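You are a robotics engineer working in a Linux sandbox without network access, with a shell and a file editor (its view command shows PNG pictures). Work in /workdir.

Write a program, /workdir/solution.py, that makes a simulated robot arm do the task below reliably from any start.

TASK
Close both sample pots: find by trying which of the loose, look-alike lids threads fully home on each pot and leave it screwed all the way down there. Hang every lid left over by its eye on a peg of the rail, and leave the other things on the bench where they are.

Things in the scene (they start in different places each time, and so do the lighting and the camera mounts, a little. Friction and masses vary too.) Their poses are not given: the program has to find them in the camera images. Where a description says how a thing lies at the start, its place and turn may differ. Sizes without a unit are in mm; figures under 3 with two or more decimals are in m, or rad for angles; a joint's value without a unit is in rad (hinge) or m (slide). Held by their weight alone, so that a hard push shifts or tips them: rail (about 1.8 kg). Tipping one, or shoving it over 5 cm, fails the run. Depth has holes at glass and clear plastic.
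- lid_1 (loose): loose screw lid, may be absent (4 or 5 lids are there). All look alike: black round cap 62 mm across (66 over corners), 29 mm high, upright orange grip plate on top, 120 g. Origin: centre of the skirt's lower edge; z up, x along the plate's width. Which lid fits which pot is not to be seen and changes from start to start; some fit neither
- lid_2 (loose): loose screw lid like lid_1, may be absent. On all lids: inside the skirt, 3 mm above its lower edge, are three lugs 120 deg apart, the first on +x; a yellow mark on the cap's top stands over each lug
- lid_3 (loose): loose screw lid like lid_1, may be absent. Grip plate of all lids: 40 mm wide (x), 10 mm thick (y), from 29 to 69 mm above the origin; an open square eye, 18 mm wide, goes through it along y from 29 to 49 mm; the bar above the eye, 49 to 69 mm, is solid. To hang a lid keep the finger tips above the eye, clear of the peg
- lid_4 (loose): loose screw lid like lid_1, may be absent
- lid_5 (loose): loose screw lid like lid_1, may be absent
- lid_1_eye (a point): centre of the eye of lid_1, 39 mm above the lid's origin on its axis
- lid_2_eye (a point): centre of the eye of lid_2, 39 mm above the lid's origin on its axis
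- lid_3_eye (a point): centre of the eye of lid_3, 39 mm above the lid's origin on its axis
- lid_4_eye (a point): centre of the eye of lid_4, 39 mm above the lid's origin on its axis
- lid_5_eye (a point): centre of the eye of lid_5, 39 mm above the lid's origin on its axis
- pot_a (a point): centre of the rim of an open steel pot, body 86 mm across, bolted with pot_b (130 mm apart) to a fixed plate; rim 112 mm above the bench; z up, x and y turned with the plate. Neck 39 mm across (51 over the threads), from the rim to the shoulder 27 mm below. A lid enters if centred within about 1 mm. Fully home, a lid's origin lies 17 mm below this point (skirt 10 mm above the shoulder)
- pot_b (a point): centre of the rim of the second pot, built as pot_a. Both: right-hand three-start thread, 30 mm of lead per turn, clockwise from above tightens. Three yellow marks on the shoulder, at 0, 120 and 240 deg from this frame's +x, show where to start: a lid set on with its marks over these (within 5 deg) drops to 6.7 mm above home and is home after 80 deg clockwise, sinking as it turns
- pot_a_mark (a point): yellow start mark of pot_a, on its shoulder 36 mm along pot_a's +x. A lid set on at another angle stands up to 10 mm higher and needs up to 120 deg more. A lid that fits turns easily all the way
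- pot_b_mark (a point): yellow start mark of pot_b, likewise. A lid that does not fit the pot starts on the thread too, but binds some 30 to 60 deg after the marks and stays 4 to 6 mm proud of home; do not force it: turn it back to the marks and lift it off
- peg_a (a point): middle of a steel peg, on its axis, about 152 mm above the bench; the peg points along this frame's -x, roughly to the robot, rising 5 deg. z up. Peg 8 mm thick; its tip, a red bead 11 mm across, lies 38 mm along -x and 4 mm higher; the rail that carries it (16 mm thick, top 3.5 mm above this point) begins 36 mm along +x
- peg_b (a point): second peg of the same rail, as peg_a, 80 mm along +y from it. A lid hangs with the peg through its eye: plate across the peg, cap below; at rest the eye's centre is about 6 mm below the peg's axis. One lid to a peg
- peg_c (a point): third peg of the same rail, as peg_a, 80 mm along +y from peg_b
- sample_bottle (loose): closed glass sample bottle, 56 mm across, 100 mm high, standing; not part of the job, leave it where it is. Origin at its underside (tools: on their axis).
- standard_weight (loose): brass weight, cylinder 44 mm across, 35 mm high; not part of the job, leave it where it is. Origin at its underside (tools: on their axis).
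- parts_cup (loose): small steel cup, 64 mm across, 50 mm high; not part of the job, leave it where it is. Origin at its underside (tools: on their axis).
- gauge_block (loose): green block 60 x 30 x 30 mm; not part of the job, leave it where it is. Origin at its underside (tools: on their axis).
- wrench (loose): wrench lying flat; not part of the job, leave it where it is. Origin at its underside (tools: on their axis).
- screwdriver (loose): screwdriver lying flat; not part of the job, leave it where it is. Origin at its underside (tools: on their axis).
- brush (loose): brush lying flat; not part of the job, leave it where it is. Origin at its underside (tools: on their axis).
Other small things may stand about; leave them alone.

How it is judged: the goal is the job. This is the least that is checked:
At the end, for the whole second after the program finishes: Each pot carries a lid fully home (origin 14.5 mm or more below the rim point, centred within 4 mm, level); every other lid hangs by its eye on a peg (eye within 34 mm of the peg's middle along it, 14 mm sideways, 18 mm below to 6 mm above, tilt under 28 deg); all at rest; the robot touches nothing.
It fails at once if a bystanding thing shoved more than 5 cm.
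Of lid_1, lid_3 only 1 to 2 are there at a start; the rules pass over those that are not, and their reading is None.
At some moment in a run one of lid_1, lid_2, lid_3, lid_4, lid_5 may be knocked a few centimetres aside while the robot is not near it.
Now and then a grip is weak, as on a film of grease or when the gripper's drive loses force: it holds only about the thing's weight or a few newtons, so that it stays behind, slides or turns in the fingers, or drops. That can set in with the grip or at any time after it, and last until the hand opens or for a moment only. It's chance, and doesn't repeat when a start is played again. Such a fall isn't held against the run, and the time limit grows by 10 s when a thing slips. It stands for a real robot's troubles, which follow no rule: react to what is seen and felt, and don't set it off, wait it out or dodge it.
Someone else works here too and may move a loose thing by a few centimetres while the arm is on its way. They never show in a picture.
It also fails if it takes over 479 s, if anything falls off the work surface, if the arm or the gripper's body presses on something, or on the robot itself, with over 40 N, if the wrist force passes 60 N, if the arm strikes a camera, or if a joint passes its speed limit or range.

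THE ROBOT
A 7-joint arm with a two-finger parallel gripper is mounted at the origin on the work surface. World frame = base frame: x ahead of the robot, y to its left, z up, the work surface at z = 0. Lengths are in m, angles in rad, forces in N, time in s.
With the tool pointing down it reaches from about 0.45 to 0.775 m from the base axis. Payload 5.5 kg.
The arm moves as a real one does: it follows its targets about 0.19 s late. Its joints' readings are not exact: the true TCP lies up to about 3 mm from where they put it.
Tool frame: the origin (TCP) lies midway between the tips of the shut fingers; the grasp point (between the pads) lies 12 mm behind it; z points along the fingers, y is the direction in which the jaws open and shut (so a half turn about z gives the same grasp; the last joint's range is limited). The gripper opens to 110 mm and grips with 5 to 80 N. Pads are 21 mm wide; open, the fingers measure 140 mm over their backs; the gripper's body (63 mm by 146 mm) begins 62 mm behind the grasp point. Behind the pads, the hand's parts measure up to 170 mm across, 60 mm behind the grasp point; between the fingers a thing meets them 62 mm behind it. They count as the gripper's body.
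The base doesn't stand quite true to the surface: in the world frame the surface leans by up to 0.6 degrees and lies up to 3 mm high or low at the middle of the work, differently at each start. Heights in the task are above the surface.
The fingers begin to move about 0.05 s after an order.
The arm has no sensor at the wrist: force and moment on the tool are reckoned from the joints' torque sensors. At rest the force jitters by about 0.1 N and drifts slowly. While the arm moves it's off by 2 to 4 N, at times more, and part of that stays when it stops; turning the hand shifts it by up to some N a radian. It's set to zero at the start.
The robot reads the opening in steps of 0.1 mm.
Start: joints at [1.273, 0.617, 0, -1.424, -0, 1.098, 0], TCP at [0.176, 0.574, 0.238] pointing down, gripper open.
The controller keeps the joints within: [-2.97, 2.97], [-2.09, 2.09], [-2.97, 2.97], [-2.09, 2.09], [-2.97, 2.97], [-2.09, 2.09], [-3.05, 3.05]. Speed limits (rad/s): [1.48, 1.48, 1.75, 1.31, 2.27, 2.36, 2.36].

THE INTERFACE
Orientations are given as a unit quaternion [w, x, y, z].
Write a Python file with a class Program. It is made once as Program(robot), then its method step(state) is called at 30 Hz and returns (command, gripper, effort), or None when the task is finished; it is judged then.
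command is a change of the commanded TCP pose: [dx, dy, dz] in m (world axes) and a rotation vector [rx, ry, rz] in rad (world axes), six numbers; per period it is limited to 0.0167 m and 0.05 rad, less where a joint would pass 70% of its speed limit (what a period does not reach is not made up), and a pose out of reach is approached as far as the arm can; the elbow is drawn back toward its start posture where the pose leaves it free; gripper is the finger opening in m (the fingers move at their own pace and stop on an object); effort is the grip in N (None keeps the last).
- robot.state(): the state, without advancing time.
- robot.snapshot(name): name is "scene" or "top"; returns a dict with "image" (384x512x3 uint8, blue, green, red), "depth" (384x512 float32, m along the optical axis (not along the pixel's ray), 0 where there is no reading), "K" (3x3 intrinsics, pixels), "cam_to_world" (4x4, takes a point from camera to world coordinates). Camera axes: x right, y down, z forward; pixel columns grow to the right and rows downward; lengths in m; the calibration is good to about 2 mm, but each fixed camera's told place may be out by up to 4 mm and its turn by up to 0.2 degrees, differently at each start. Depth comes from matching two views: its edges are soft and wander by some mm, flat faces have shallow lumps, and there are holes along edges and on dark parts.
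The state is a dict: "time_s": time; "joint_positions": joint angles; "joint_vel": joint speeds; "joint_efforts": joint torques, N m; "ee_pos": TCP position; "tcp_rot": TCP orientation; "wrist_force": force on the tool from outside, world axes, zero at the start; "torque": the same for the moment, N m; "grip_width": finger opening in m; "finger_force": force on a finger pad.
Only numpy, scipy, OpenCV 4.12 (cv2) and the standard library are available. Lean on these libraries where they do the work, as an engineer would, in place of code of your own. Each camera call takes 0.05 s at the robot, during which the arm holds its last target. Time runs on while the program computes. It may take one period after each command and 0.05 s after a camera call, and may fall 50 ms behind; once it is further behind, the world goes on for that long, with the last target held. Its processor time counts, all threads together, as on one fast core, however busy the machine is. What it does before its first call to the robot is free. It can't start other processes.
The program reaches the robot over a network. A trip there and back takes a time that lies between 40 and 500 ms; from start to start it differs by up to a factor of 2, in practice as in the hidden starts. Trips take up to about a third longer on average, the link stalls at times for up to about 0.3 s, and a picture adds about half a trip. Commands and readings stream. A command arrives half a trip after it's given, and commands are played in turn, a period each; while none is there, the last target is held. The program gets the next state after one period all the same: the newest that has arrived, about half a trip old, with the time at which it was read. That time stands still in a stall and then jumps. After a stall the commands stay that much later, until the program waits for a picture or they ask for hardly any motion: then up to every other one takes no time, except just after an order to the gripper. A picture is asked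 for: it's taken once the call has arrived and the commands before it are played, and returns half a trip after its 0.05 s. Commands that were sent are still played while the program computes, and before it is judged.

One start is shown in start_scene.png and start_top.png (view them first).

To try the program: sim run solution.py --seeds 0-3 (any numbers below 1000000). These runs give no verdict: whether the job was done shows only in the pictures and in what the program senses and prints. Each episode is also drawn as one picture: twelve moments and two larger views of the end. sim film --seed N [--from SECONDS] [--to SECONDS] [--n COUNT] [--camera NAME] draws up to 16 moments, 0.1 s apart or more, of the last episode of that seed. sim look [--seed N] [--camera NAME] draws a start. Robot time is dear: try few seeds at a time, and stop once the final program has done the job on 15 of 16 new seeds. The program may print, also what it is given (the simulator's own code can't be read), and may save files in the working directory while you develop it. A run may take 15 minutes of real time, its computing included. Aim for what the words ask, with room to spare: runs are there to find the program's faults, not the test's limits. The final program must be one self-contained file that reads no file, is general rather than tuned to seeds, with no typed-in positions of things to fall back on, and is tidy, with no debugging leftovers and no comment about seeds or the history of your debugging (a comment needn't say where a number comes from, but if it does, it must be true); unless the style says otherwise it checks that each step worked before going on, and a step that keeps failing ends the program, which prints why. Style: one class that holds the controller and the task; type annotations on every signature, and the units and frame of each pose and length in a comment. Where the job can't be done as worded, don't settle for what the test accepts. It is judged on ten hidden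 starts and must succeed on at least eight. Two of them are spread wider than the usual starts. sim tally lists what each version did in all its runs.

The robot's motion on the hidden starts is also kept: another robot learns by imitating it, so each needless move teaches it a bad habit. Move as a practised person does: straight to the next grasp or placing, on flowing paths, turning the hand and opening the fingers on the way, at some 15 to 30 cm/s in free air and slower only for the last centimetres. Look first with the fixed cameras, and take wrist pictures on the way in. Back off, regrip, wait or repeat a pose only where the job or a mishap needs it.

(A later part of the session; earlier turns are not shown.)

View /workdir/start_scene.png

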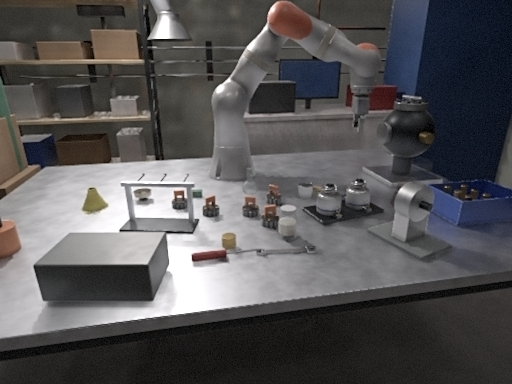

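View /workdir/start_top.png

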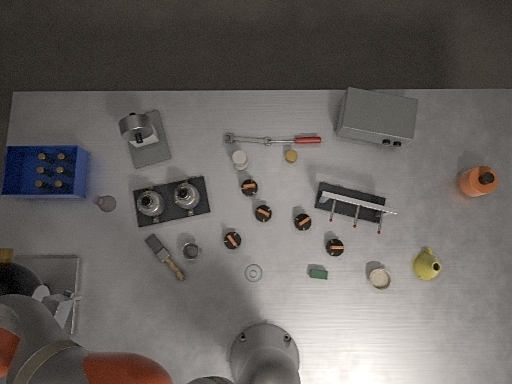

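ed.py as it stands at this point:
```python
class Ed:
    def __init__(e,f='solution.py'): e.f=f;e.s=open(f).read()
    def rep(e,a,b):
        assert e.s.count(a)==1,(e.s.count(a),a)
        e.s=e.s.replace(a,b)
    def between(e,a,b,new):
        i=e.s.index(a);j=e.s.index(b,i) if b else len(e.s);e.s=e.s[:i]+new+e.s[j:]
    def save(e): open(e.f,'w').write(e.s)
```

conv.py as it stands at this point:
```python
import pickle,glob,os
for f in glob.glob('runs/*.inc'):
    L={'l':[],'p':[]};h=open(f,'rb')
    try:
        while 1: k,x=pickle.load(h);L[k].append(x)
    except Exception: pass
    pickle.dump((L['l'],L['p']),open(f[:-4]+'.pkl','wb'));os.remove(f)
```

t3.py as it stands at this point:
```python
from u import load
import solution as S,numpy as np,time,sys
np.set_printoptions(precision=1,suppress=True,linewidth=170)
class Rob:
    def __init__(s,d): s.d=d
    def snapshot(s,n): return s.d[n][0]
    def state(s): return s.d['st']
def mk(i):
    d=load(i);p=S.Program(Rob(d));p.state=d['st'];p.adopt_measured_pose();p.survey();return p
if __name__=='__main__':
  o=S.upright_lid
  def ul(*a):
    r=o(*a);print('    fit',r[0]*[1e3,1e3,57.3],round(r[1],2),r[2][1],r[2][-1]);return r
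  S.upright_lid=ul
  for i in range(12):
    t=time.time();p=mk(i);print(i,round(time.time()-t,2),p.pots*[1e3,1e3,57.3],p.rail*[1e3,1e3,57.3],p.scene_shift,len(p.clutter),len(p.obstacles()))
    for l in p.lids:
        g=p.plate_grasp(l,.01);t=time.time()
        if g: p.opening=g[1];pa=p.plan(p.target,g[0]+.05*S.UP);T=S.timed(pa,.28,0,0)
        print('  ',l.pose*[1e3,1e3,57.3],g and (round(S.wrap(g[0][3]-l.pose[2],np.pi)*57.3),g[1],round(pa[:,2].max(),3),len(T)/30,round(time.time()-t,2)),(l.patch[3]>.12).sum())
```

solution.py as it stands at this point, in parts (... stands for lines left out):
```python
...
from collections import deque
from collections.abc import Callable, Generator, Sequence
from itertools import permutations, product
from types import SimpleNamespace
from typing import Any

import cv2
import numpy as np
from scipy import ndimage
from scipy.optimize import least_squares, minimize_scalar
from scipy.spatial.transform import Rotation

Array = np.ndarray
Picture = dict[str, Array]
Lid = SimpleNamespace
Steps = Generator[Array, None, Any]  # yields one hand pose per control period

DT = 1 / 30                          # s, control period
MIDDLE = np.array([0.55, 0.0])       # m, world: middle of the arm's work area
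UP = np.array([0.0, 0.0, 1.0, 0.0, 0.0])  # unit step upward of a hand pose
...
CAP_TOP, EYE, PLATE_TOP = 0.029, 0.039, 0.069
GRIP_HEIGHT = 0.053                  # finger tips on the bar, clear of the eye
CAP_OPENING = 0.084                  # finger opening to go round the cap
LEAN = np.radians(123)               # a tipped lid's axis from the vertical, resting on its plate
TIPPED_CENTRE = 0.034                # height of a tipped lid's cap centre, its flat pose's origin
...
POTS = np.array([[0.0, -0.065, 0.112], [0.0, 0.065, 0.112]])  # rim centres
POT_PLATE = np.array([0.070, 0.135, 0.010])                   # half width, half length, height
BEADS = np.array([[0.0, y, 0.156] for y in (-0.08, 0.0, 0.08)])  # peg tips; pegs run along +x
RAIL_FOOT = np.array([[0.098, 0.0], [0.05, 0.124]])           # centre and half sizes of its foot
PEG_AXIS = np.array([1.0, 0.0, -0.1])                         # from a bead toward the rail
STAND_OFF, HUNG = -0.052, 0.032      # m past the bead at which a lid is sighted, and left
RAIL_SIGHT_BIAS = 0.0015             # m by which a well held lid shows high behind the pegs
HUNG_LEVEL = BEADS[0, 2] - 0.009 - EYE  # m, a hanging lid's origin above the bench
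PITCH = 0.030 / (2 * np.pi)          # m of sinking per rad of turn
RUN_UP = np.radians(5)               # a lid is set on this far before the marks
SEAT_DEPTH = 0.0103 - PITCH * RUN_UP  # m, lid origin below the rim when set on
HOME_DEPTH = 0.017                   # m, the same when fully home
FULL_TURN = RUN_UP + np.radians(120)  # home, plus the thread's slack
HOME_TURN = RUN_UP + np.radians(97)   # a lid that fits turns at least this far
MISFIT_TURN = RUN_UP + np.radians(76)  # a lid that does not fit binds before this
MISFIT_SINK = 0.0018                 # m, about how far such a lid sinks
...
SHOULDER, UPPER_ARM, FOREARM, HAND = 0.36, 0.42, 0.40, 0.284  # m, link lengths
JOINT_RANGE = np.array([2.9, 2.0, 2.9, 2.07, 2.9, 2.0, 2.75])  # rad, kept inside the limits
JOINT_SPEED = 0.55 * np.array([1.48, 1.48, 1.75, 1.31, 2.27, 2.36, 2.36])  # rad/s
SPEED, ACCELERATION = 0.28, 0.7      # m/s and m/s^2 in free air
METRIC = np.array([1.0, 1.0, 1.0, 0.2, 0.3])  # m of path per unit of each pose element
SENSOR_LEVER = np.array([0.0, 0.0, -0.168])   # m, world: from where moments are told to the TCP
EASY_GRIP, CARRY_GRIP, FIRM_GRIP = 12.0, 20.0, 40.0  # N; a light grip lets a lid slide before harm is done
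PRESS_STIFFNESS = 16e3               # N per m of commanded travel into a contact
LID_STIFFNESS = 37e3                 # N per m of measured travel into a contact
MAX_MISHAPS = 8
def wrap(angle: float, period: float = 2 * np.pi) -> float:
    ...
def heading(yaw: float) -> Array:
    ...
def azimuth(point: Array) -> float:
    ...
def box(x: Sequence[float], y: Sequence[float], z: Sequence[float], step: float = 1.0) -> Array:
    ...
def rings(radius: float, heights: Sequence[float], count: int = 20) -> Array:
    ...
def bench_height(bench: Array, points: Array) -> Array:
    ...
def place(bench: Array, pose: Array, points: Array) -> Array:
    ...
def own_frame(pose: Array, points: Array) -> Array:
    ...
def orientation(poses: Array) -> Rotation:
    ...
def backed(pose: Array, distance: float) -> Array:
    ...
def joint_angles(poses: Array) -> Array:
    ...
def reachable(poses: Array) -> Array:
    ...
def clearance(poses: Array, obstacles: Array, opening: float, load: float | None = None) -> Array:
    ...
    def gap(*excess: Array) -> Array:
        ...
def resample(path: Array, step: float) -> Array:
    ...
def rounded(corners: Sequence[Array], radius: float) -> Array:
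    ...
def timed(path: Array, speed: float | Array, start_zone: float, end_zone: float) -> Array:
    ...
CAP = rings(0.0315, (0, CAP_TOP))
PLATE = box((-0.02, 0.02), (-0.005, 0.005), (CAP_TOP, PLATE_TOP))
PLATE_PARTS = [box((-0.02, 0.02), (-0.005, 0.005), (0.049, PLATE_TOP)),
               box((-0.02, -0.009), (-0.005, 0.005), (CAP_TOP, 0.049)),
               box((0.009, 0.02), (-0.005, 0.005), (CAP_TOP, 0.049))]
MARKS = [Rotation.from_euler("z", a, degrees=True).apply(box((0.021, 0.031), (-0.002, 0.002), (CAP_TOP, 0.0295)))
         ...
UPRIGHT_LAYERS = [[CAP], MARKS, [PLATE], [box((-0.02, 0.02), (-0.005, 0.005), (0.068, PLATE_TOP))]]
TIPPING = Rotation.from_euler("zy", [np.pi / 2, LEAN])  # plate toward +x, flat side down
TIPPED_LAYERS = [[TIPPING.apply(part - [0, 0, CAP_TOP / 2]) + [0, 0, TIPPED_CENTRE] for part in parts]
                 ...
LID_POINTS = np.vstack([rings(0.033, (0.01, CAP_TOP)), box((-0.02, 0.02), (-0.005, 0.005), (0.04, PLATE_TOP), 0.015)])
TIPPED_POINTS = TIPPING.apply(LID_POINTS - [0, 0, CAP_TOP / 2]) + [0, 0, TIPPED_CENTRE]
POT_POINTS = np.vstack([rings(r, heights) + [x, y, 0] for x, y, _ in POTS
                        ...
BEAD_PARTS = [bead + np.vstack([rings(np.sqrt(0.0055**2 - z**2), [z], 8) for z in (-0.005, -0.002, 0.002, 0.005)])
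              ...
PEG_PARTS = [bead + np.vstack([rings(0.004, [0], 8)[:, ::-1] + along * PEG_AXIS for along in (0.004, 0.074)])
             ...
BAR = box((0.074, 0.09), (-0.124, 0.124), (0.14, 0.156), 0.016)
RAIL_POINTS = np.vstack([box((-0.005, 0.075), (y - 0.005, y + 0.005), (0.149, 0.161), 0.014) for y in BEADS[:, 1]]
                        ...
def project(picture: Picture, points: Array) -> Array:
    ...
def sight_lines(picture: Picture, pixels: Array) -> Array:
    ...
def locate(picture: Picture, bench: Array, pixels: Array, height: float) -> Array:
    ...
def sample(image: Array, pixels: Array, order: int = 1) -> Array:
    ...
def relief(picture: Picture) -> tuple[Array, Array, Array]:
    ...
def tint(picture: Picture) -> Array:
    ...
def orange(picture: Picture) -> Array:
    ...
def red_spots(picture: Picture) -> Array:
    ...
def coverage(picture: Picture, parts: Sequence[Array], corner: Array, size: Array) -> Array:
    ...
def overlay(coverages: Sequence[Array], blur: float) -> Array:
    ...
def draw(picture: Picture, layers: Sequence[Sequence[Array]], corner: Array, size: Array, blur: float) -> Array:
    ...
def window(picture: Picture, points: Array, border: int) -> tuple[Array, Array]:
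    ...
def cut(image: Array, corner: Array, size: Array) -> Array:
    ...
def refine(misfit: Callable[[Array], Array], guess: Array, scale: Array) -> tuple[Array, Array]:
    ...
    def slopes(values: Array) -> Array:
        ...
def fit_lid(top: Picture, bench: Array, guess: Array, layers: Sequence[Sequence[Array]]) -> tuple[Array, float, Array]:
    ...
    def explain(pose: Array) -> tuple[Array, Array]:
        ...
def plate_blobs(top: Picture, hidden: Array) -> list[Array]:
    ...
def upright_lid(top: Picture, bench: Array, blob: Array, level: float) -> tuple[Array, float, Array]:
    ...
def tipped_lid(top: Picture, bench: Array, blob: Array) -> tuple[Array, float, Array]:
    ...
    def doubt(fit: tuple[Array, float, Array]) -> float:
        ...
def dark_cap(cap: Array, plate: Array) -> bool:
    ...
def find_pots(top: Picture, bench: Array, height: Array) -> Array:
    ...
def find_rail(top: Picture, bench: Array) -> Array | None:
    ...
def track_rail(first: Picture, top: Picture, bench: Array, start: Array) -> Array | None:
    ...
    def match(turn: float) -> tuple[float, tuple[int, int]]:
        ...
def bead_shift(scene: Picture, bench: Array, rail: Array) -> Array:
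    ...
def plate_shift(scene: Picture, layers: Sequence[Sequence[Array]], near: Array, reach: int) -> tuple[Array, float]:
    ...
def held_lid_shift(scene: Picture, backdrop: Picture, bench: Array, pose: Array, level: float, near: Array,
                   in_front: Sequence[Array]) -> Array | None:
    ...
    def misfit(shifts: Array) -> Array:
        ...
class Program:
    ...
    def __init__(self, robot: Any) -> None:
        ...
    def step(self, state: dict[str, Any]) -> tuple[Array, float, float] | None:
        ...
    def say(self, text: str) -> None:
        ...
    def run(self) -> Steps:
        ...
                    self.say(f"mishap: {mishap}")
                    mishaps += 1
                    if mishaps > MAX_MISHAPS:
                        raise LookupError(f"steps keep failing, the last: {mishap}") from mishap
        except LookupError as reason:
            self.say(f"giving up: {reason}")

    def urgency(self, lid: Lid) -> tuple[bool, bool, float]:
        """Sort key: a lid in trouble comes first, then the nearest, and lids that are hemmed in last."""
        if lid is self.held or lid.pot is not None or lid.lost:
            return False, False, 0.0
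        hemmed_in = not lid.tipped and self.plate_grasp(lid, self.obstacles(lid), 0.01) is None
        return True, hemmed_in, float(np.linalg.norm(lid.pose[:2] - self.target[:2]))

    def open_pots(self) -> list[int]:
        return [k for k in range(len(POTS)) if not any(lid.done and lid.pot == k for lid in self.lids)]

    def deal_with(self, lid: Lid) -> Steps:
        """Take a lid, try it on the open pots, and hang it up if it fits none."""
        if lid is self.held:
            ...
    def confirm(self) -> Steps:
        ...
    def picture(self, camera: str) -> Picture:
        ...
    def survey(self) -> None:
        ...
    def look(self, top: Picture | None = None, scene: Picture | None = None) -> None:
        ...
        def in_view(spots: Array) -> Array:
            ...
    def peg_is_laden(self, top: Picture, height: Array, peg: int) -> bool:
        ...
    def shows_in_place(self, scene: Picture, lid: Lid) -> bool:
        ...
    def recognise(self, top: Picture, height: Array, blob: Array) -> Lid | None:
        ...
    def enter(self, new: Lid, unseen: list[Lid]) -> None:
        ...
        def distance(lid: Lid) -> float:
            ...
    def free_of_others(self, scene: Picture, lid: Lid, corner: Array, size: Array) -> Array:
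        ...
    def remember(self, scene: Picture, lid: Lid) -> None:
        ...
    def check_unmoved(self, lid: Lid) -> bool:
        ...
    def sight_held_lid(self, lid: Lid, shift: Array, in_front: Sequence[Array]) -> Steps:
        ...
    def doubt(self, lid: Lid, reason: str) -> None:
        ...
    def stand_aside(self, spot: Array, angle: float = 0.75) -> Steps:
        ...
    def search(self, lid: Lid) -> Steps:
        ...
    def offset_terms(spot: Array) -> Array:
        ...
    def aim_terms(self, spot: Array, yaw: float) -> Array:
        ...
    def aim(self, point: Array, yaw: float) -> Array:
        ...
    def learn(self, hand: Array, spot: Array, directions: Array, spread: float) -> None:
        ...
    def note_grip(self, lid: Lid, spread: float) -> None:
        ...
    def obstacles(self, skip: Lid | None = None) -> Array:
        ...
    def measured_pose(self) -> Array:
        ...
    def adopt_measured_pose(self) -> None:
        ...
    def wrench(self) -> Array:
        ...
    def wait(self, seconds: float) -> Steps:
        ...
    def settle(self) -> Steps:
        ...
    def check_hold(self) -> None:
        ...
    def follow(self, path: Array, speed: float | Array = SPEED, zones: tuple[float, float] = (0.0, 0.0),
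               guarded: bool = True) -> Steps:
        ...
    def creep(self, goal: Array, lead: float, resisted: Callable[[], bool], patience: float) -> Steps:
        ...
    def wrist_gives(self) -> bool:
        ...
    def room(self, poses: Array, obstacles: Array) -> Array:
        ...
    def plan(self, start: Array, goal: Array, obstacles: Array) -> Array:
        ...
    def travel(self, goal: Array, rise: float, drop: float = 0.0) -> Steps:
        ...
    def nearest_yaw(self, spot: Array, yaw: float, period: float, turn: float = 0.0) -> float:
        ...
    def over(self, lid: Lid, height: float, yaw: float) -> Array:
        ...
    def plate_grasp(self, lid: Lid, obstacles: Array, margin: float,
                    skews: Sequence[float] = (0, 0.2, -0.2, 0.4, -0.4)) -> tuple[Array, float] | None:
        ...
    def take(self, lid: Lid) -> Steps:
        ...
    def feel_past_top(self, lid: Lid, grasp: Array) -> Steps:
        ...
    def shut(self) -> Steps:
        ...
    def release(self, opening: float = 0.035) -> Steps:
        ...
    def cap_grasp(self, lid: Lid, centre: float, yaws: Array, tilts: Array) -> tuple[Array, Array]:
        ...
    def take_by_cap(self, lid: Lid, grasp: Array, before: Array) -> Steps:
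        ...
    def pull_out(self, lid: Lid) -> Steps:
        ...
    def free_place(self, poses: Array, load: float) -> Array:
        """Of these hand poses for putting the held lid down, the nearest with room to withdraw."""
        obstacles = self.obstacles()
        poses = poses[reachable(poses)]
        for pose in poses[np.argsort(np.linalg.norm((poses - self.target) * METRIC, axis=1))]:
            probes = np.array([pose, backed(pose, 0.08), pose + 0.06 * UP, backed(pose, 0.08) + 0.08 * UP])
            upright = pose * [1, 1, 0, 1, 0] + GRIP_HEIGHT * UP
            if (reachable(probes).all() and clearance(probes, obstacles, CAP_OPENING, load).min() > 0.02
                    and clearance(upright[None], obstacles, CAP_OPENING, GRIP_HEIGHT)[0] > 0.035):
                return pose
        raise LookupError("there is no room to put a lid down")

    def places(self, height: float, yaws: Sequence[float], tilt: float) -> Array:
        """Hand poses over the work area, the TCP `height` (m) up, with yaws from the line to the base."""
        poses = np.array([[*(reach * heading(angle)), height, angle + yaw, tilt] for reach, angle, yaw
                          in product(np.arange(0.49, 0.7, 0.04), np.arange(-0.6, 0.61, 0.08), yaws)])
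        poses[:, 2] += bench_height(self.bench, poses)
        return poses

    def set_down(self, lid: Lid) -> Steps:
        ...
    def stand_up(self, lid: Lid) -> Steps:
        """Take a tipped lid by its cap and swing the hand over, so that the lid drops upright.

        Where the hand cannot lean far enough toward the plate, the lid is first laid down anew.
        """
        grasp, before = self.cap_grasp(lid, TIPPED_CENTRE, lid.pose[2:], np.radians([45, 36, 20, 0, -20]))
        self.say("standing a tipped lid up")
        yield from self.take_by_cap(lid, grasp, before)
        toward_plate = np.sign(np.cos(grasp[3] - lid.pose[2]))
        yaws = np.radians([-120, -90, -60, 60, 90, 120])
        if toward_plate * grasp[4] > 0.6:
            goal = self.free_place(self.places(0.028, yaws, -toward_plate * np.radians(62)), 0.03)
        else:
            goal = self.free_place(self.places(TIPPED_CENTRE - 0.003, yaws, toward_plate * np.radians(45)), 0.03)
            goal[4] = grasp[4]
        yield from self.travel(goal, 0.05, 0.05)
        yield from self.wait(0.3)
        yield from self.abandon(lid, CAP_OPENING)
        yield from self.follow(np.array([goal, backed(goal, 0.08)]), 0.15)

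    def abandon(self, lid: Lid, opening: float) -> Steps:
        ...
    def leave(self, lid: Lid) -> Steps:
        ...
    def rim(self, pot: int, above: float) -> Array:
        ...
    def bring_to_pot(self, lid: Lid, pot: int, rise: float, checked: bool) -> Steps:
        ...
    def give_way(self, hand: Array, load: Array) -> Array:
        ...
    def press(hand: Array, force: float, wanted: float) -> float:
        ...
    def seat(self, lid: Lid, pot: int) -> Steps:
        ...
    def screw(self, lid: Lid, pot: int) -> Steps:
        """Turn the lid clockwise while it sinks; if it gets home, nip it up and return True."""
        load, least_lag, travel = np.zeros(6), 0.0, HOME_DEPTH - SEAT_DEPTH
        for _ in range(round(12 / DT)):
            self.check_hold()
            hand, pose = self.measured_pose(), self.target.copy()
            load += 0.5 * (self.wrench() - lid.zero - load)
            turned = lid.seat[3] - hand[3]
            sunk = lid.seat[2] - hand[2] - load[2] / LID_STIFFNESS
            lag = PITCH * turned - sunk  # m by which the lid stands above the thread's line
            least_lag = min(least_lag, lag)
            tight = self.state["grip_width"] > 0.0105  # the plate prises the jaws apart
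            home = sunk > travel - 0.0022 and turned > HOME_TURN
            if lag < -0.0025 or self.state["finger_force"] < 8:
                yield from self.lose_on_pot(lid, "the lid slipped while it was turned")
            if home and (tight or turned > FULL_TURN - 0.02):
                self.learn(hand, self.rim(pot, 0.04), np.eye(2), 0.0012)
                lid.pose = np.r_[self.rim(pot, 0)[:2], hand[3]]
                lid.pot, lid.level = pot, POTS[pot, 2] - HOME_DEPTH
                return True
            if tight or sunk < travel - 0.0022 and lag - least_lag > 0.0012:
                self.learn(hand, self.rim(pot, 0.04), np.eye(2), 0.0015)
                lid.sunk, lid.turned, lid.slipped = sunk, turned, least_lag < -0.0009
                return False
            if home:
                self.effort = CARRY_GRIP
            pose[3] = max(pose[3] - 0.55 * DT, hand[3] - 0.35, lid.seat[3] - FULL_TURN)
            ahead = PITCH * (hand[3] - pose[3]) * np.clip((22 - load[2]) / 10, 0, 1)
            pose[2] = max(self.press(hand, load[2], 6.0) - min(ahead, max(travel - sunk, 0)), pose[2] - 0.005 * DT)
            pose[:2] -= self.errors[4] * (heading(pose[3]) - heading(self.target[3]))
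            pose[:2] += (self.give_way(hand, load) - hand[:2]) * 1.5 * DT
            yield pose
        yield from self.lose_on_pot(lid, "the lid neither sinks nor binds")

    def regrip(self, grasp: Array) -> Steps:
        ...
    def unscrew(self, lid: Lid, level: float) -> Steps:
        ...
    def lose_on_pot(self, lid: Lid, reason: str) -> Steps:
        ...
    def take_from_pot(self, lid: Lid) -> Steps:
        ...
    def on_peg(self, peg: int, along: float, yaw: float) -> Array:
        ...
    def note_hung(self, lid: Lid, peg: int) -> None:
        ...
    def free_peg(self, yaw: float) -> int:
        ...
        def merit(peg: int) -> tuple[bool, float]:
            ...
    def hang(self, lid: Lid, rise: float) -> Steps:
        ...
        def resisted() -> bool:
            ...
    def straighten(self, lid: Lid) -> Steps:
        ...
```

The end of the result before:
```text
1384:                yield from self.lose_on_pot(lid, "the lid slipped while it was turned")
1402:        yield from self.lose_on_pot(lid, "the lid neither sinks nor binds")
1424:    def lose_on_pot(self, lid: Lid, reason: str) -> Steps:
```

```bash
cd /workdir && cat > p10.py <<'E'
from ed import Ed
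e=Ed()
e.rep('''            if home:
                self.effort = CARRY_GRIP
''','''            if turned > (MISFIT_TURN + HOME_TURN) / 2:  # so that the lid is nipped up, not forced
                self.effort = CARRY_GRIP
''')
e.save()
E
python3 p10.py; cat > inj.py <<'E'
import sys;sys.path.insert(0,'/workdir')
import numpy as np, solution as S, dev
class Program(dev.Program):
    """Fault injection: tip the first lid over, then stop once it has been taken again."""
    def take(s,lid):
        r=yield from super().take(lid)
        if getattr(s,'inj',0):
            yield from s.follow(np.array([s.target,s.target+.06*S.UP]));yield from s.wait(1);s.check_hold()
            raise LookupError('TEST OVER: lid retaken')
        s.inj=1
        sign=1 if int(s.pots[0]*1e3)%2 else -1
        g=s.free_place(s.places(.075,[sign*1.57,sign*1.2,sign*2.0],np.radians(72)),.06);s.say(f'INJECT {g}')
        yield from s.travel(g,.05,.03);yield from s.wait(.3);s.opening=.06;yield from s.wait(.3);s.opening=0
        h=s.held;s.held=None
        s.opening=.06;yield from s.follow(np.array([g,S.backed(g,.06)+.03*S.UP,S.backed(g,.06)+.1*S.UP]));s.opening=0;s.held=h
        h.lost,h.pose,s.held,s.opening=True,g[[0,1,3]],None,.05
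        raise RuntimeError('injected drop')
E
time sim run inj.py --seeds 0,2,5 2>&1 | grep -v -e "lag rise" -e "laden"; python3 conv.py
```

```text
seed 0: ran (7.83 s, 0.66 s of it while the program computed)
  peaks (forces smoothed over 0.04 s; joint_speed as a share of its limit): {'wrist_N': 1.71, 'joint_speed': 0.35}
  printed:
    log r40505
       0.9 s  4 lids found
       4.9 s     unmoved True 0.99 n 86
       6.2 s  giving up: there is no room to put a lid down
seed 2: ran (24.42 s, 1.49 s of it while the program computed)
  peaks (forces smoothed over 0.04 s; joint_speed as a share of its limit): {'wrist_N': 2.49, 'joint_speed': 0.43}
  printed:
    log r66987
       1.0 s  4 lids found
       6.0 s     unmoved True 0.98 n 53
       7.2 s  INJECT [ 0.5 -0.   0.1  2.   1.3]
      12.3 s  mishap: injected drop
      15.8 s  a lid is 21 mm from where it was, tipped over
      19.9 s     unmoved True 0.99 n 46
      22.8 s  giving up: TEST OVER: lid retaken
seed 5: ran (7.73 s, 0.58 s of it while the program computed)
  peaks (forces smoothed over 0.04 s; joint_speed as a share of its limit): {'wrist_N': 2.15, 'joint_speed': 0.32}
  printed:
    log r80013
       0.8 s  4 lids found
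       4.9 s     unmoved True 0.99 n 55
       6.2 s  giving up: there is no room to put a lid down
seed 0 drawn, picture: /workdir/pics/film_46_0.png
seed 2 drawn, picture: /workdir/pics/film_46_2.png
seed 5 drawn, picture: /workdir/pics/film_46_5.png
3 run

real	0m59.186s
user	0m0.037s
sys	0m0.027s
```

```bash
cd /workdir && cat > t19.py <<'E'
from t3 import *
from solution import *
import collections
rng=np.random.default_rng(0);C=collections.Counter();S.Program.say=lambda s,t:0
for i in range(12):
    p=mk(i);p.state=dict(p.state,grip_width=.06);p.check_unmoved=lambda l:True
    l=p.lids[0]
    for k in range(6):
        ob=p.obstacles(l)
        while 1:
            xy=rng.uniform(.46,.66)*heading(rng.uniform(-.6,.6))
            if np.linalg.norm(ob[:,:2]-xy,axis=1).min()>.05: break
        l.pose=np.r_[xy,rng.uniform(0,6.28)];l.tipped=True;l.level=0;l.half_turn=0;p.held=None;p.target=np.r_[.53*heading(.9),.24,.9,0];t=time.process_time()
        try:
            for q in p.stand_up(l): p.target=q.copy()
            r='upright' if abs(p.target[4])>1 else 'relaid'
        except Exception as ex: r=str(ex)
        C[r]+=1;print(r[:14],round(time.process_time()-t,1),end=' | ')
    print()
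print(C)
E
python3 t19.py
```

View /workdir/pics/film_46_2.png

```text
a lid lies whe 0.0 | a lid lies whe 0.0 | there is no ro 0.3 | a lid lies whe 0.0 | relaid 0.3 | relaid 0.4 | 
there is no ro 0.3 | relaid 0.1 | relaid 0.2 | relaid 0.1 | upright 0.1 | relaid 0.1 | 
relaid 0.0 | upright 0.1 | relaid 0.1 | relaid 0.0 | upright 0.3 | relaid 0.1 | 
there is no ro 0.3 | relaid 0.1 | relaid 0.0 | there is no ro 0.4 | a lid lies whe 0.0 | relaid 0.1 | 
relaid 0.0 | relaid 0.1 | relaid 0.1 | a lid lies whe 0.0 | relaid 0.0 | relaid 0.1 | 
relaid 0.2 | relaid 0.3 | relaid 0.1 | relaid 0.0 | relaid 0.1 | relaid 0.1 | 
relaid 0.5 | a lid lies whe 0.0 | relaid 0.3 | relaid 0.3 | a lid lies whe 0.0 | a lid lies whe 0.0 | 
relaid 0.3 | there is no ro 0.3 | there is no ro 0.4 | there is no ro 0.5 | relaid 0.3 | there is no ro 0.5 | 
a lid lies whe 0.0 | there is no ro 0.4 | relaid 0.1 | relaid 0.1 | relaid 0.3 | a lid lies whe 0.0 | 
there is no ro 0.5 | there is no ro 0.5 | there is no ro 0.5 | there is no ro 0.6 | there is no ro 0.4 | a lid lies whe 0.0 | 
relaid 0.3 | relaid 0.1 | there is no ro 0.3 | relaid 0.1 | relaid 0.2 | relaid 0.1 | 
a lid lies whe 0.0 | upright 0.1 | a lid lies whe 0.0 | relaid 0.2 | a lid lies whe 0.0 | a lid lies whe 0.0 | 
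Counter({'relaid': 38, 'a lid lies where the hand cannot reach it': 15, 'there is no room to put a lid down': 15, 'upright': 4})
```

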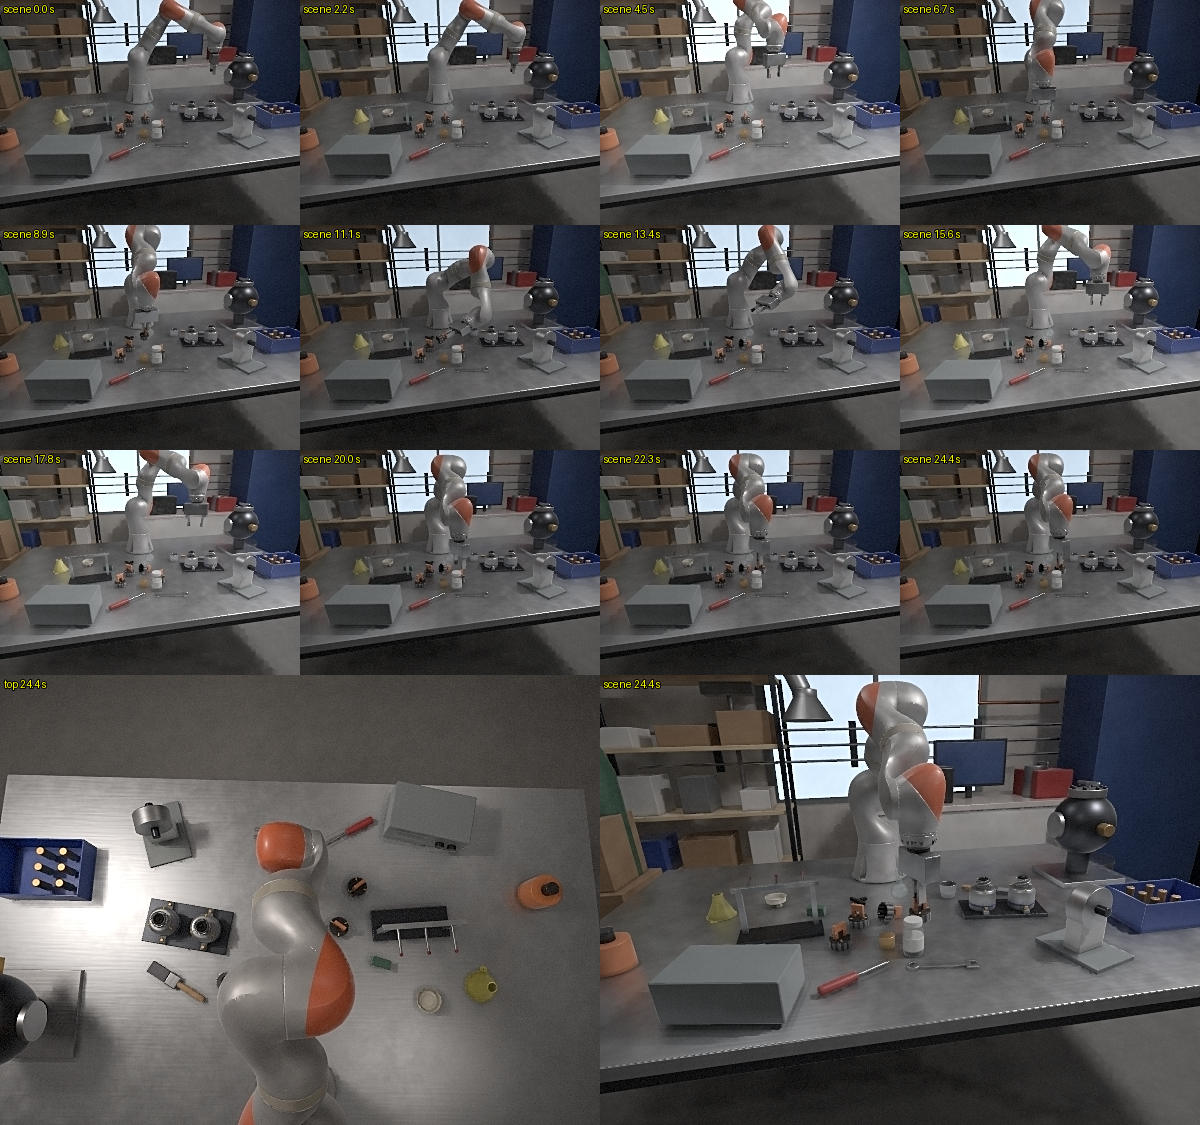

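```bash
cd /workdir && cat > p11.py <<'E'
from ed import Ed
e=Ed()
e.between('''    def urgency(self''','''    def open_pots''','''    def urgency(self, lid: Lid) -> tuple[int, float]:
        """Sort key: a lid in trouble comes first, then the nearest; those that need room come last."""
        if lid is self.held or lid.pot is not None or lid.lost:
            return 0, 0.0
        rank = 3 if lid.tipped else 2 if self.plate_grasp(lid, self.obstacles(lid), 0.01) is None else 1
        return rank, float(np.linalg.norm(lid.pose[:2] - self.target[:2]))

''')
e.between('''        poses = poses[reachable(poses)]
        for pose in poses''','''    def places(''','''        poses = poses[reachable(poses) & (KDTree(obstacles[:, :2]).query(poses[:, :2])[0] > 0.05)]
        poses = poses[np.argsort(np.linalg.norm((poses - self.target) * METRIC, axis=1))]
        for margin, pose in product((0.02, 0.011), poses):
            probes = np.array([pose, backed(pose, 0.08), pose + 0.06 * UP, backed(pose, 0.08) + 0.08 * UP])
            upright = pose * [1, 1, 0, 1, 0] + GRIP_HEIGHT * UP
            if (reachable(probes).all() and clearance(probes, obstacles, CAP_OPENING, load).min() > margin
                    and clearance(upright[None], obstacles, CAP_OPENING, GRIP_HEIGHT)[0] > 1.6 * margin):
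                return pose
        raise LookupError("there is no room to put a lid down")

''')
e.rep("np.arange(0.49, 0.7, 0.04), np.arange(-0.6, 0.61, 0.08)","np.arange(0.48, 0.74, 0.035), np.arange(-1.1, 1.11, 0.07)")
e.rep("from scipy.spatial.transform","from scipy.spatial import KDTree\nfrom scipy.spatial.transform")
e.rep("np.radians([45, 36, 20, 0, -20]))","np.radians([45, 36, 20, 0, -20, -35]))")
e.rep("yaws = np.radians([-120, -90, -60, 60, 90, 120])","yaws = np.radians([-135, -110, -90, -70, -45, 45, 70, 90, 110, 135])")
e.save()
E
python3 p11.py; sed -i 's/    l=p.lids\[0\]/    l=p.lids[0];p.lids=[l]/; s/C\[r\]+=1;/C[r]+=1\n        if r=="relaid":\n            p.held=None;tp=np.sign(np.cos(p.target[3]-0));C["x"]+=0\n        /' t19.py; python3 t19.py; python3 - <<'E'
import re
s=open('/workdir/inj.py').read()
s=s.replace("        if getattr(s,'inj',0):","        if getattr(s,'inj',0):").replace("s.inj=1","s.inj=1;s.the=lid")
s+='''    def urgency(s,l): return (0,0) if l is getattr(s,'the',None) else super().urgency(l)
'''
open('/workdir/inj.py','w').write(s)
E
time sim run inj.py --seeds 0,2,5 2>&1 | grep -v -e "lag rise" -e "laden"; python3 conv.py
```

```text
a lid lies whe 0.0 | relaid 0.1 | upright 0.1 | a lid lies whe 0.0 | upright 0.2 | relaid 0.1 | 
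upright 0.2 | upright 0.3 | relaid 0.1 | upright 0.2 | upright 0.3 | upright 0.1 | 
upright 0.1 | upright 0.1 | upright 0.1 | relaid 0.1 | relaid 0.1 | upright 0.1 | 
upright 0.1 | relaid 0.1 | upright 0.2 | relaid 0.1 | upright 0.1 | relaid 0.1 | 
relaid 0.1 | relaid 0.1 | relaid 0.1 | relaid 0.1 | upright 0.1 | upright 0.3 | 
relaid 0.1 | there is no cl 0.2 | relaid 0.1 | upright 0.1 | there is no cl 0.2 | upright 0.1 | 
upright 0.1 | relaid 0.1 | upright 0.1 | relaid 0.1 | relaid 0.1 | relaid 0.1 | 
relaid 0.1 | upright 0.1 | upright 0.1 | relaid 0.1 | upright 0.1 | relaid 0.1 | 
relaid 0.1 | relaid 0.1 | relaid 0.1 | relaid 0.1 | upright 0.1 | upright 0.1 | 
relaid 0.1 | upright 0.2 | relaid 0.1 | upright 0.2 | a lid lies whe 0.0 | a lid lies whe 0.0 | 
upright 0.1 | relaid 0.1 | upright 0.1 | upright 0.2 | relaid 0.1 | there is no cl 0.2 | 
upright 0.1 | relaid 0.1 | relaid 0.1 | upright 0.1 | there is no cl 0.3 | upright 0.1 | 
Counter({'upright': 33, 'relaid': 31, 'a lid lies where the hand cannot reach it': 4, 'there is no clear path': 4, 'x': 0})
seed 0: ran (30.83 s, 4.54 s of it while the program computed)
  peaks (forces smoothed over 0.04 s; joint_speed as a share of its limit): {'wrist_N': 1.86, 'joint_speed': 0.43}
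  printed:
    log r40505
       0.9 s  4 lids found
       4.8 s     unmoved True 0.99 n 86
       6.1 s  INJECT [ 0.2  0.4  0.1 -0.9  1.3]
      11.3 s  mishap: injected drop
      27.8 s  giving up: a lid is nowhere to be seen
seed 2: ran (52.47 s, 2.83 s of it while the program computed)
  peaks (forces smoothed over 0.04 s; joint_speed as a share of its limit): {'wrist_N': 2.49, 'joint_speed': 0.59}
  printed:
    log r66987
       1.0 s  4 lids found
       6.3 s     unmoved True 0.98 n 53
       7.5 s  INJECT [ 0.5 -0.   0.1  1.2  1.3]
      12.2 s  mishap: injected drop
      15.7 s  a lid is 17 mm from where it was, tipped over
      15.7 s  standing a tipped lid up
      24.2 s  mishap: a lid had tipped over
      27.6 s  a lid is 4 mm from where it was, tipped over
      27.6 s  standing a tipped lid up
      39.3 s  mishap: a lid had tipped over
      48.0 s     unmoved True 0.98 n 46
      50.8 s  giving up: TEST OVER: lid retaken
seed 5: ran (38.01 s, 1.76 s of it while the program computed)
  peaks (forces smoothed over 0.04 s; joint_speed as a share of its limit): {'wrist_N': 2.99, 'joint_speed': 0.55}
  printed:
    log r80013
       0.8 s  4 lids found
       4.9 s     unmoved True 0.99 n 55
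       6.2 s  INJECT [ 0.6  0.3  0.1 -1.1  1.3]
      11.4 s  mishap: injected drop
      15.0 s  a lid is 12 mm from where it was, tipped over
      15.0 s  standing a tipped lid up
      25.5 s  mishap: a lid had tipped over
      33.6 s     unmoved True 1.00 n 161
      36.4 s  giving up: TEST OVER: lid retaken
seed 0 drawn, picture: /workdir/pics/film_49_0.png
seed 2 drawn, picture: /workdir/pics/film_49_2.png
seed 5 drawn, picture: /workdir/pics/film_49_5.png
3 run

real	1m56.657s
user	0m0.043s
sys	0m0.014s
```

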